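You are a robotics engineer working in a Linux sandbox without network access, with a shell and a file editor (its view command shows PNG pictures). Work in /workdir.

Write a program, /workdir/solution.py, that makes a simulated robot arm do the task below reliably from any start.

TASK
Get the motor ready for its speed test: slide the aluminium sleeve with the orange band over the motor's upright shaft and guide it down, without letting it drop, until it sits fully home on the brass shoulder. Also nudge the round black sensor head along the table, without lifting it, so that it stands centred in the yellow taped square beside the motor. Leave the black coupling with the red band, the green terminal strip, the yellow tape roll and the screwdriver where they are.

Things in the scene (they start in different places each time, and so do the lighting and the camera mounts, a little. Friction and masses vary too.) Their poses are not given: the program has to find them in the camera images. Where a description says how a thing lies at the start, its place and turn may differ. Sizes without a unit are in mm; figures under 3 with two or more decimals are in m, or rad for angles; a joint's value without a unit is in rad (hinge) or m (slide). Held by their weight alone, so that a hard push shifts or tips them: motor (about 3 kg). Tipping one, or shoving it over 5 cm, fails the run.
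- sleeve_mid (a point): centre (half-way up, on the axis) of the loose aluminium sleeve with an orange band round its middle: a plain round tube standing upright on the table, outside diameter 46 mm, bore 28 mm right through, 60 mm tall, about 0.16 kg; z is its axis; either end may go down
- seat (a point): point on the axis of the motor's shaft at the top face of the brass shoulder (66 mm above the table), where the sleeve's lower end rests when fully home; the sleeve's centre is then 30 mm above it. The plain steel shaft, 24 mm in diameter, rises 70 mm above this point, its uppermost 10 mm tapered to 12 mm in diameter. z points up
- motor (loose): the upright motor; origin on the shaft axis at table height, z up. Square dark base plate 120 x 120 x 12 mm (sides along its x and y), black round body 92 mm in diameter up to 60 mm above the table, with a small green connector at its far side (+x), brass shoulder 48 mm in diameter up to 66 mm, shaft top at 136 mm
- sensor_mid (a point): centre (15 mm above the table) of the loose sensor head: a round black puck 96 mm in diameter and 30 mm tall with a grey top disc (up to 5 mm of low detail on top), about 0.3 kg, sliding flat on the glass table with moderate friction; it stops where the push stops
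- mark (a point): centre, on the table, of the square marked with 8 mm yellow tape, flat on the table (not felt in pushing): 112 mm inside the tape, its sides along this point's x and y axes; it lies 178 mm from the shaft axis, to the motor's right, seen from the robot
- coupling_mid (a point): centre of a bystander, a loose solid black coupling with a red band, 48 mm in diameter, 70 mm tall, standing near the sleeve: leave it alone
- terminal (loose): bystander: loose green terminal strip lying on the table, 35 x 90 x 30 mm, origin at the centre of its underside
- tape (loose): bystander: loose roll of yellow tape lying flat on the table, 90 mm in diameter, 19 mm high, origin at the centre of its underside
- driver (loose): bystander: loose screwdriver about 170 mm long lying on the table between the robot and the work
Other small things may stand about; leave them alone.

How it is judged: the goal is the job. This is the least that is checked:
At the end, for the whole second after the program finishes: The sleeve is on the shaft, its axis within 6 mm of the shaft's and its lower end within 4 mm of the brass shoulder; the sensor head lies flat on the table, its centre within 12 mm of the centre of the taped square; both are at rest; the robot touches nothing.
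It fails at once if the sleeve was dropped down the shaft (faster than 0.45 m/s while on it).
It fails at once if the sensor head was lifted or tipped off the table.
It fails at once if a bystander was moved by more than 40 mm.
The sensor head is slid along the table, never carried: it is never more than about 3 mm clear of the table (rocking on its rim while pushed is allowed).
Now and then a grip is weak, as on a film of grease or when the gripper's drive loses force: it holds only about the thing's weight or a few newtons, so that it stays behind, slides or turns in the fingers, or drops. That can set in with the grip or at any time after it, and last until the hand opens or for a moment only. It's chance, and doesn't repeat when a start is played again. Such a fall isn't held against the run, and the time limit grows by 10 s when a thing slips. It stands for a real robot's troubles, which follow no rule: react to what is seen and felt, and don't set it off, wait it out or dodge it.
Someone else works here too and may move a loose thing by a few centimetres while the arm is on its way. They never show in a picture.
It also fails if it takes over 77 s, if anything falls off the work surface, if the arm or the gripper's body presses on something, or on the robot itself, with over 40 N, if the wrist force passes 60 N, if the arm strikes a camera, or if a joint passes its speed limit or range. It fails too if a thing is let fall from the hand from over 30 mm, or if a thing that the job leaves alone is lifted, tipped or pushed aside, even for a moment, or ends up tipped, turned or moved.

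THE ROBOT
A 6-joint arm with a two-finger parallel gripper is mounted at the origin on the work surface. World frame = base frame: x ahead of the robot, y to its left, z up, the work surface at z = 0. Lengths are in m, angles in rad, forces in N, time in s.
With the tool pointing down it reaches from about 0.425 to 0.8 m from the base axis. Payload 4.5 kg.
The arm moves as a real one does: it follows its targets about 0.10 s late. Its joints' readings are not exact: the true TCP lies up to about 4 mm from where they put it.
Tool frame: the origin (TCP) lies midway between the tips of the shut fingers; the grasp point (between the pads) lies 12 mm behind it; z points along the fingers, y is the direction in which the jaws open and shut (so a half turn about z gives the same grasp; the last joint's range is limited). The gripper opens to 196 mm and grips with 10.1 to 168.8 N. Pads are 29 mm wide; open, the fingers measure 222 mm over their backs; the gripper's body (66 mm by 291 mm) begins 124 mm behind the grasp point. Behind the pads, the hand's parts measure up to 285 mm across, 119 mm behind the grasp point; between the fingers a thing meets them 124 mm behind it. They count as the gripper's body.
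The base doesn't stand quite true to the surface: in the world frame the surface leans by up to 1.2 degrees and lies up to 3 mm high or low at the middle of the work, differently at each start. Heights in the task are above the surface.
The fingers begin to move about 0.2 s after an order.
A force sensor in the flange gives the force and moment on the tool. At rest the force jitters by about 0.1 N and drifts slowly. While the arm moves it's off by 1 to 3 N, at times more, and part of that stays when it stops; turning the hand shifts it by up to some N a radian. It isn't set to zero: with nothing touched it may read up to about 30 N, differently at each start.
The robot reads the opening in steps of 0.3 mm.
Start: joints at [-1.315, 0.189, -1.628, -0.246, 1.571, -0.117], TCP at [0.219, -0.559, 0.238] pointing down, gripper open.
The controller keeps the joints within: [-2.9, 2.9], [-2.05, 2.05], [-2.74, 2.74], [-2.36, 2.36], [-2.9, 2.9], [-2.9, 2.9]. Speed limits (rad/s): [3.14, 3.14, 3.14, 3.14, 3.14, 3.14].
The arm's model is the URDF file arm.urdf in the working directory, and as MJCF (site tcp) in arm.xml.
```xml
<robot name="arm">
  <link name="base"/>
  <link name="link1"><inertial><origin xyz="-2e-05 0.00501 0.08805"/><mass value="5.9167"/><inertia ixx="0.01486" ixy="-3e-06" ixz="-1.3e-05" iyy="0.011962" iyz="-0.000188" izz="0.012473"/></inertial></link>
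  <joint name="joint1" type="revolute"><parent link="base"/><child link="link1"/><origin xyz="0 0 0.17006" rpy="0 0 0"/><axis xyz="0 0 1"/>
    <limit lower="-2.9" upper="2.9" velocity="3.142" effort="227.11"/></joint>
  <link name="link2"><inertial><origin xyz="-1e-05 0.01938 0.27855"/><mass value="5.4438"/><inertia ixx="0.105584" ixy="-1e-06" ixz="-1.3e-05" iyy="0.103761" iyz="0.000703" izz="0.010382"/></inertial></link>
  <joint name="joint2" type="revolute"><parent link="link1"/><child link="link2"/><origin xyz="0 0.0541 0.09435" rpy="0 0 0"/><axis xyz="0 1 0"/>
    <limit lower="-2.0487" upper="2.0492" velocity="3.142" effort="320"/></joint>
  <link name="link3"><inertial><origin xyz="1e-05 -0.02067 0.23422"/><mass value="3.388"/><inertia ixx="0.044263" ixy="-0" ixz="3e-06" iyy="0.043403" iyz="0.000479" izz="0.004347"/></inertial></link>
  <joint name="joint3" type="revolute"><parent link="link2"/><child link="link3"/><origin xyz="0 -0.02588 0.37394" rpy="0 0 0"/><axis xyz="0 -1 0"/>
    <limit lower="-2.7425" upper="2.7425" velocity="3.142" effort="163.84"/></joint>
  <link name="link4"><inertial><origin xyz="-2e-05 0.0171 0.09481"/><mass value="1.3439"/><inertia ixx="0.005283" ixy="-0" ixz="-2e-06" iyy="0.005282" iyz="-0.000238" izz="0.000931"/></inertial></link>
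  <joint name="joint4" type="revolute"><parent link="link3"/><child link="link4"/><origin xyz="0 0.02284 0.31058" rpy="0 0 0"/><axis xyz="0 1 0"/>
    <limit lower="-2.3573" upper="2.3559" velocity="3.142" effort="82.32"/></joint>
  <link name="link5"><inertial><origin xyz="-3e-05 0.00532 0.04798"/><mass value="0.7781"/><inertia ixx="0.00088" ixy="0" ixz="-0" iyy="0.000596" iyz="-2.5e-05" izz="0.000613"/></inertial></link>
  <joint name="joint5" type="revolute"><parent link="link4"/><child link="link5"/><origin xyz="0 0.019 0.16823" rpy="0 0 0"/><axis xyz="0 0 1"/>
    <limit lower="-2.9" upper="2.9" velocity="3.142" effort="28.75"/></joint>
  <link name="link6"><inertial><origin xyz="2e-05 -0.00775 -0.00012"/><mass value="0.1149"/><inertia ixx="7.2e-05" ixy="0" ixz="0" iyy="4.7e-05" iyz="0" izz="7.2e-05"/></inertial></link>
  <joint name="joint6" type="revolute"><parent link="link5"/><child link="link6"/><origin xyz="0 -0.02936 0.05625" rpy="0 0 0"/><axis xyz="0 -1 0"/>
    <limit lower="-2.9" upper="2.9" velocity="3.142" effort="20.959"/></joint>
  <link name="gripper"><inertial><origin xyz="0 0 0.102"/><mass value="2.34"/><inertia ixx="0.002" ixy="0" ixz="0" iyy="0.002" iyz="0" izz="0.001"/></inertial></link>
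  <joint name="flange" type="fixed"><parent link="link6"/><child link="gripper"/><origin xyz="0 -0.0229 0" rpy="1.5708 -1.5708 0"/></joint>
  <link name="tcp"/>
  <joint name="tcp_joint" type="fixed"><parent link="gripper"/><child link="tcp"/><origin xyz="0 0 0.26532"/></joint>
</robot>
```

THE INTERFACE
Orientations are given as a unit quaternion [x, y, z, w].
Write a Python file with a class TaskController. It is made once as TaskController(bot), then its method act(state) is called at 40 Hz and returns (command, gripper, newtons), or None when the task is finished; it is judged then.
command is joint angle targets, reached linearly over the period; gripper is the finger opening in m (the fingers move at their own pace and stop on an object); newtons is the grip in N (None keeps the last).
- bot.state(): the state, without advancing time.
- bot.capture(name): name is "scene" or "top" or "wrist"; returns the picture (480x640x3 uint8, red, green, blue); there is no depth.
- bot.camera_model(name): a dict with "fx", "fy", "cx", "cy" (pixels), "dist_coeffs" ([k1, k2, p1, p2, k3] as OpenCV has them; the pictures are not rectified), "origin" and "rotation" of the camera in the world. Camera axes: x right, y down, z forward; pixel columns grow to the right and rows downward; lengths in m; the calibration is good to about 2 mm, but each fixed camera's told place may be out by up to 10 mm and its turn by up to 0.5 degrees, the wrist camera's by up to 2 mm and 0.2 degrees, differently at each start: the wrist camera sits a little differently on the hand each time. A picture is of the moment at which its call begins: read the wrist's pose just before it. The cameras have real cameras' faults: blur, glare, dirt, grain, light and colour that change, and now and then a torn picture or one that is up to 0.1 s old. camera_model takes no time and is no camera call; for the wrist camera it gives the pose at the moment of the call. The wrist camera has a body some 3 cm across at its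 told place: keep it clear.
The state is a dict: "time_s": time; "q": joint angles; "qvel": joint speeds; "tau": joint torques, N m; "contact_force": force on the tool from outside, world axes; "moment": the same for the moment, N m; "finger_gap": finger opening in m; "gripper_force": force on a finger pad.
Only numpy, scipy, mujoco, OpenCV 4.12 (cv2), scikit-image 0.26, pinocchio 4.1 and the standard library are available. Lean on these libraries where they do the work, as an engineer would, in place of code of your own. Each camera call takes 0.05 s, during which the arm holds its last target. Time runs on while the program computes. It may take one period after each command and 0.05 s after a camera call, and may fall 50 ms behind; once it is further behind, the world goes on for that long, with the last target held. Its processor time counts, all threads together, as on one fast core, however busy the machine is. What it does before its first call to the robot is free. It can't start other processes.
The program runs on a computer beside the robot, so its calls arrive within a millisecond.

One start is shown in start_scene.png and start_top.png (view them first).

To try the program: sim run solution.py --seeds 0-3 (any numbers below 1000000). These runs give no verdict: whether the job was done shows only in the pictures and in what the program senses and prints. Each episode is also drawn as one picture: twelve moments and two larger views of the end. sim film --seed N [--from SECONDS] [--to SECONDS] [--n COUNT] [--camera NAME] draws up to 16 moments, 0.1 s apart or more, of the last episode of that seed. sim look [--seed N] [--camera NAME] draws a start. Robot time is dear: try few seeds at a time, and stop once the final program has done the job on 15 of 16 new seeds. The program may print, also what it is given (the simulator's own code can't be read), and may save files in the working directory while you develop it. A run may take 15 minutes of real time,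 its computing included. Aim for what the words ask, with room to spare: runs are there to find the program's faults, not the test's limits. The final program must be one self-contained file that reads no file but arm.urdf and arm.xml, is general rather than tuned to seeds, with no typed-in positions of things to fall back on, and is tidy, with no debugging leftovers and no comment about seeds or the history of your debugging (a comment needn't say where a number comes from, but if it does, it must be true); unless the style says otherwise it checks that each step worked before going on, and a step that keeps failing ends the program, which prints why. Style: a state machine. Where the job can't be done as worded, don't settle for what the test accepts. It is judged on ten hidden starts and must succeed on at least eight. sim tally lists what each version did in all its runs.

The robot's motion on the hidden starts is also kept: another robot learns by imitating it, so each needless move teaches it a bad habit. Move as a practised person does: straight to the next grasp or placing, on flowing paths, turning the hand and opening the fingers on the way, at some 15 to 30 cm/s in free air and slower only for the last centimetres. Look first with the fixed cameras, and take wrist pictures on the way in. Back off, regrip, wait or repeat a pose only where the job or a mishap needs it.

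View /workdir/start_scene.png

View /workdir/start_top.png

```bash
cd /workdir; ls -la; cat arm.xml; sim --help; nproc; python -V
```

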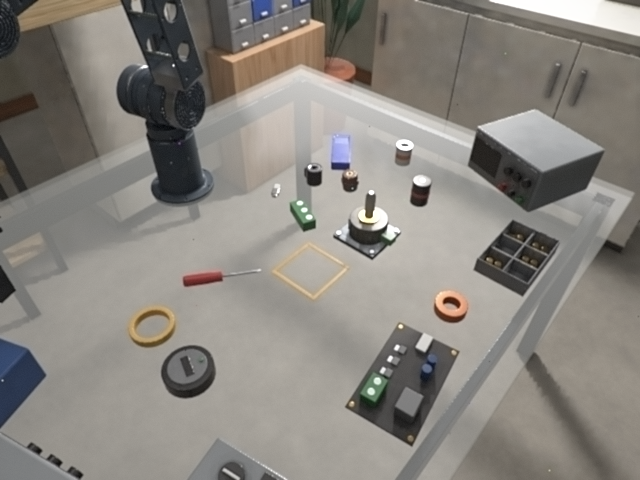

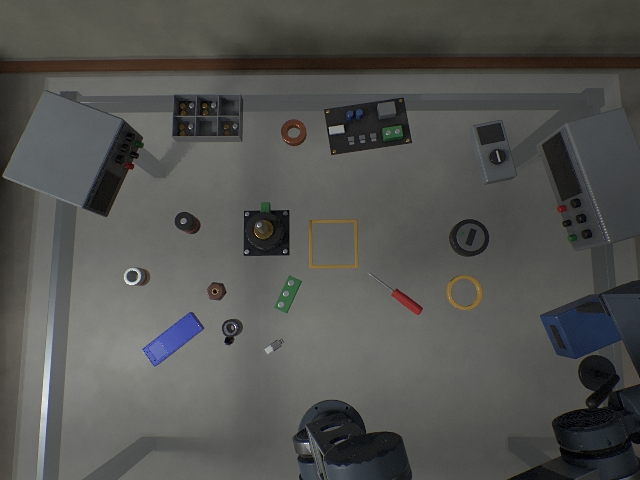

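```text
total 752
drwxr-xr-x  3 agent agent   4096 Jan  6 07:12 .
drwxr-xr-x 23 root  root    4096 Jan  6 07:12 ..
-rw-r--r--  1 agent agent   3059 Jan  1  1970 arm.urdf
-rw-r--r--  1 agent agent   2099 Jan  1  1970 arm.xml
drwxr-xr-x  2 agent agent   4096 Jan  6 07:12 pics
-rw-r--r--  1 agent agent 379589 Jan  1  1970 start_scene.png
-rw-r--r--  1 agent agent 367553 Jan  1  1970 start_top.png
<mujoco model="arm">
  <compiler angle="radian" eulerseq="XYZ"/>
  <worldbody>
    <body name="link1" pos="0 0 0.17006" euler="0 0 0">
      <joint name="joint1" axis="0 0 1" range="-2.9 2.9" armature="1.38"/>
      <inertial pos="-2e-05 0.00501 0.08805" mass="5.9167" fullinertia="0.01486 0.011962 0.012473 -3e-06 -1.3e-05 -0.000188"/>
      <body name="link2" pos="0 0.0541 0.09435" euler="0 0 0">
        <joint name="joint2" axis="0 1 0" range="-2.0487 2.0492" armature="2.33"/>
        <inertial pos="-1e-05 0.01938 0.27855" mass="5.4438" fullinertia="0.105584 0.103761 0.010382 -1e-06 -1.3e-05 0.000703"/>
        <body name="link3" pos="0 -0.02588 0.37394" euler="0 0 0">
          <joint name="joint3" axis="0 -1 0" range="-2.7425 2.7425" armature="0.855"/>
          <inertial pos="1e-05 -0.02067 0.23422" mass="3.388" fullinertia="0.044263 0.043403 0.004347 -0 3e-06 0.000479"/>
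          <body name="link4" pos="0 0.02284 0.31058" euler="0 0 0">
            <joint name="joint4" axis="0 1 0" range="-2.3573 2.3559" armature="0.515"/>
            <inertial pos="-2e-05 0.0171 0.09481" mass="1.3439" fullinertia="0.005283 0.005282 0.000931 -0 -2e-06 -0.000238"/>
            <body name="link5" pos="0 0.019 0.16823" euler="0 0 0">
              <joint name="joint5" axis="0 0 1" range="-2.9 2.9" armature="0.165"/>
              <inertial pos="-3e-05 0.00532 0.04798" mass="0.7781" fullinertia="0.00088 0.000596 0.000613 0 -0 -2.5e-05"/>
              <body name="link6" pos="0 -0.02936 0.05625" euler="0 0 0">
                <joint name="joint6" axis="0 -1 0" range="-2.9 2.9" armature="0.117"/>
                <inertial pos="2e-05 -0.00775 -0.00012" mass="0.1149" fullinertia="7.2e-05 4.7e-05 7.2e-05 0 0 0"/>
                <body name="gripper" pos="0 -0.0229 0" euler="1.5708 -1.5708 0">
                  <inertial pos="0 0 0.102" mass="2.34" diaginertia="0.002 0.002 0.001"/>
                  <site name="tcp" pos="0 0 0.26532"/>
                </body>
              </body>
            </body>
          </body>
        </body>
      </body>
    </body>
  </worldbody>
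</mujoco>usage: sim [-h] {run,look,film,tally} ...

positional arguments:
  {run,look,film,tally}

options:
  -h, --help            show this help message and exit
4
Python 3.13.15
```

```bash
cd /workdir; for c in run look film tally; do sim $c --help; done; ls pics; sim tally
```

```text
usage: sim run [-h] [--seeds SEEDS] [--film] program

positional arguments:
  program

options:
  -h, --help     show this help message and exit
  --seeds SEEDS
  --film
usage: sim look [-h] [--seed SEED] [--camera CAMERA]

options:
  -h, --help       show this help message and exit
  --seed SEED
  --camera CAMERA
usage: sim film [-h] [--seed SEED] [--from START] [--to STOP] [--n N]
                [--camera CAMERA]

options:
  -h, --help       show this help message and exit
  --seed SEED
  --from START
  --to STOP
  --n N
  --camera CAMERA
usage: sim tally [-h] [program]

positional arguments:
  program

options:
  -h, --help  show this help message and exit
no runs yet
```

```bash
cd /workdir; time sim look --seed 1; sim look --seed 1 --camera wrist; sim look --seed 2 --camera top; ls pics
```

```text
picture: /workdir/pics/look_1.png
picture: /workdir/pics/look_2.png
picture: /workdir/pics/look_3.png
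look_1.png
look_2.png
look_3.png

real	0m2.240s
user	0m0.023s
sys	0m0.009s
```

View /workdir/pics/look_1.png

View /workdir/pics/look_2.png

View /workdir/pics/look_3.png

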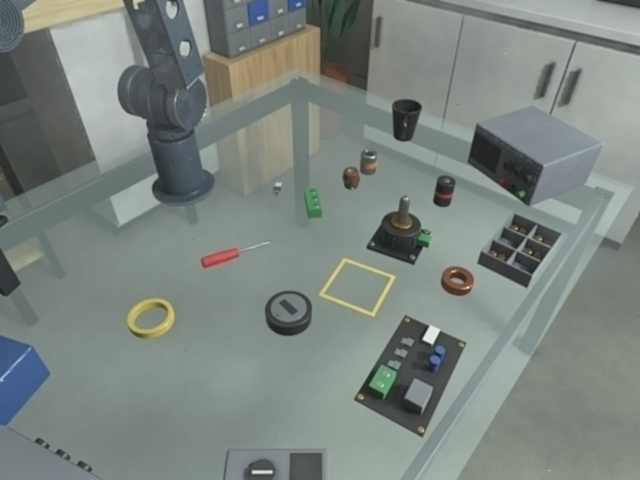

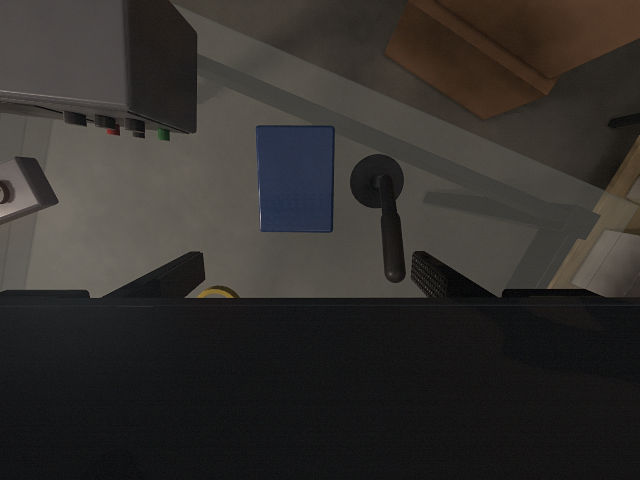

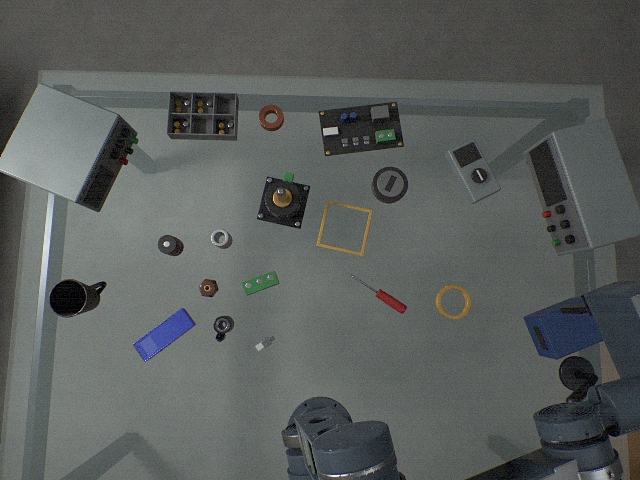

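```bash
cd /workdir; mkdir -p dev data; cat > dev/probe.py <<'E'
import numpy as np, pickle, time, os, glob
class TaskController:
    def __init__(s,bot):
        s.bot=bot
    def act(s,st):
        b=s.bot; d={'st':st}
        for n in ['top','scene','wrist']:
            d[n]=(b.camera_model(n),[b.capture(n) for _ in range(2)])
        k=len(glob.glob('/workdir/data/p*.pkl'))
        pickle.dump(d,open('/workdir/data/p%d_%d.pkl'%(k,os.getpid()),'wb'))
        print(st); 
        for n in ['top','scene','wrist']: print(n,d[n][0])
        return None
E
time sim run dev/probe.py --seeds 0-1; ls data pics
```

```text
seed 0: ran (1.6 s)
  peaks (forces smoothed over 0.04 s; joint_speed as a share of its limit): {'wrist_N': 0.03, 'joint_speed': 0.0}
  printed:
    {'time_s': 0.0, 'q': array([-1.31501203,  0.18887562, -1.62874849, -0.24561399,  1.57079912,
           -0.11703598]), 'qvel': array([ 4.06265559e-05, -7.83252340e-04,  2.70212027e-05, -6.58813946e-04,
           -5.27273738e-04, -2.49702930e-04]), 'tau': array([-1.29434003e-01, -4.21977522e+01,  2.93380182e+01, -8.27601758e+00,
           -8.23021876e-04,  1.55643733e-02]), 'contact_force': array([ 3.02299661,  5.44438725, -9.0960129 ]), 'moment': array([ 0.17621339, -0.0153545 ,  0.05019532]), 'gripper_force': 0.0, 'finger_gap': 0.1965}
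    top {'fx': 461.06, 'fy': 460.9133333333333, 'cx': 322.09999999999997, 'cy': 239.18666666666664, 'dist_coeffs': array([ 7.630e-03, -4.988e-02, -9.000e-05, -4.700e-04,  3.309e-02]), 'origin': array([ 0.33637951, -0.00795187,  1.2039448 ]), 'rotation': array([-0.70172898,  0.70935108, -0.04367905,  0.04989614])}
    scene {'fx': 485.4666666666667, 'fy': 485.4666666666667, 'cx': 320.1666666666667, 'cy': 236.70000000000002, 'dist_coeffs': array([0.0079, 0.    , 0.    , 0.    , 0.    ]), 'origin': array([ 0.98728216, -0.58862703,  0.82257167]), 'rotation': array([ 0.86001586,  0.32243319, -0.13444916, -0.37193141])}
    wrist {'fx': 268.5133333333333, 'fy': 268.5133333333333, 'cx': 319.5, 'cy': 239.5, 'dist_coeffs': array([0., 0., 0., 0., 0.]), 'origin': array([ 0.23578971, -0.63425522,  0.48290988]), 'rotation': array([-0.18397214,  0.97677216,  0.10803291, -0.01998235])}
seed 1: ran (1.6 s)
  peaks (forces smoothed over 0.04 s; joint_speed as a share of its limit): {'wrist_N': 0.02, 'joint_speed': 0.0}
  printed:
    {'time_s': 0.0, 'q': array([-1.31500401,  0.18928721, -1.62876928, -0.2456348 ,  1.57079525,
           -0.11699162]), 'qvel': array([-7.15448634e-05,  6.55405995e-05, -2.54138479e-04, -4.33376543e-05,
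            4.51432052e-04,  5.54777401e-04]), 'tau': array([ 6.42521355e-01, -3.70024394e+01,  2.92827836e+01, -8.24185292e+00,
            1.05368006e-01,  3.63053771e-02]), 'contact_force': array([ 0.70969465, -5.45111236, -2.3525671 ]), 'moment': array([0.01871424, 0.00500637, 0.00662808]), 'gripper_force': 0.0, 'finger_gap': 0.1965}
    top {'fx': 461.06, 'fy': 460.9133333333333, 'cx': 322.09999999999997, 'cy': 239.18666666666664, 'dist_coeffs': array([ 7.630e-03, -4.988e-02, -9.000e-05, -4.700e-04,  3.309e-02]), 'origin': array([0.33372997, 0.01887161, 1.22168909]), 'rotation': array([-0.69853006,  0.71281983, -0.04315267,  0.0456234 ])}
    scene {'fx': 485.4666666666667, 'fy': 485.4666666666667, 'cx': 320.1666666666667, 'cy': 236.70000000000002, 'dist_coeffs': array([0.0079, 0.    , 0.    , 0.    , 0.    ]), 'origin': array([ 1.0044289 , -0.59882407,  0.77643811]), 'rotation': array([ 0.85633508,  0.31103125, -0.14316305, -0.38659299])}
    wrist {'fx': 268.5133333333333, 'fy': 268.5133333333333, 'cx': 319.5, 'cy': 239.5, 'dist_coeffs': array([0., 0., 0., 0., 0.]), 'origin': array([ 0.23580986, -0.63435618,  0.48259761]), 'rotation': array([-0.18396546,  0.97674789,  0.10825981, -0.02000197])}
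2 run
data:
p0_1127.pkl
p1_1128.pkl

pics:
look_1.png
look_2.png
look_3.png

real	0m5.814s
user	0m0.028s
sys	0m0.007s
```

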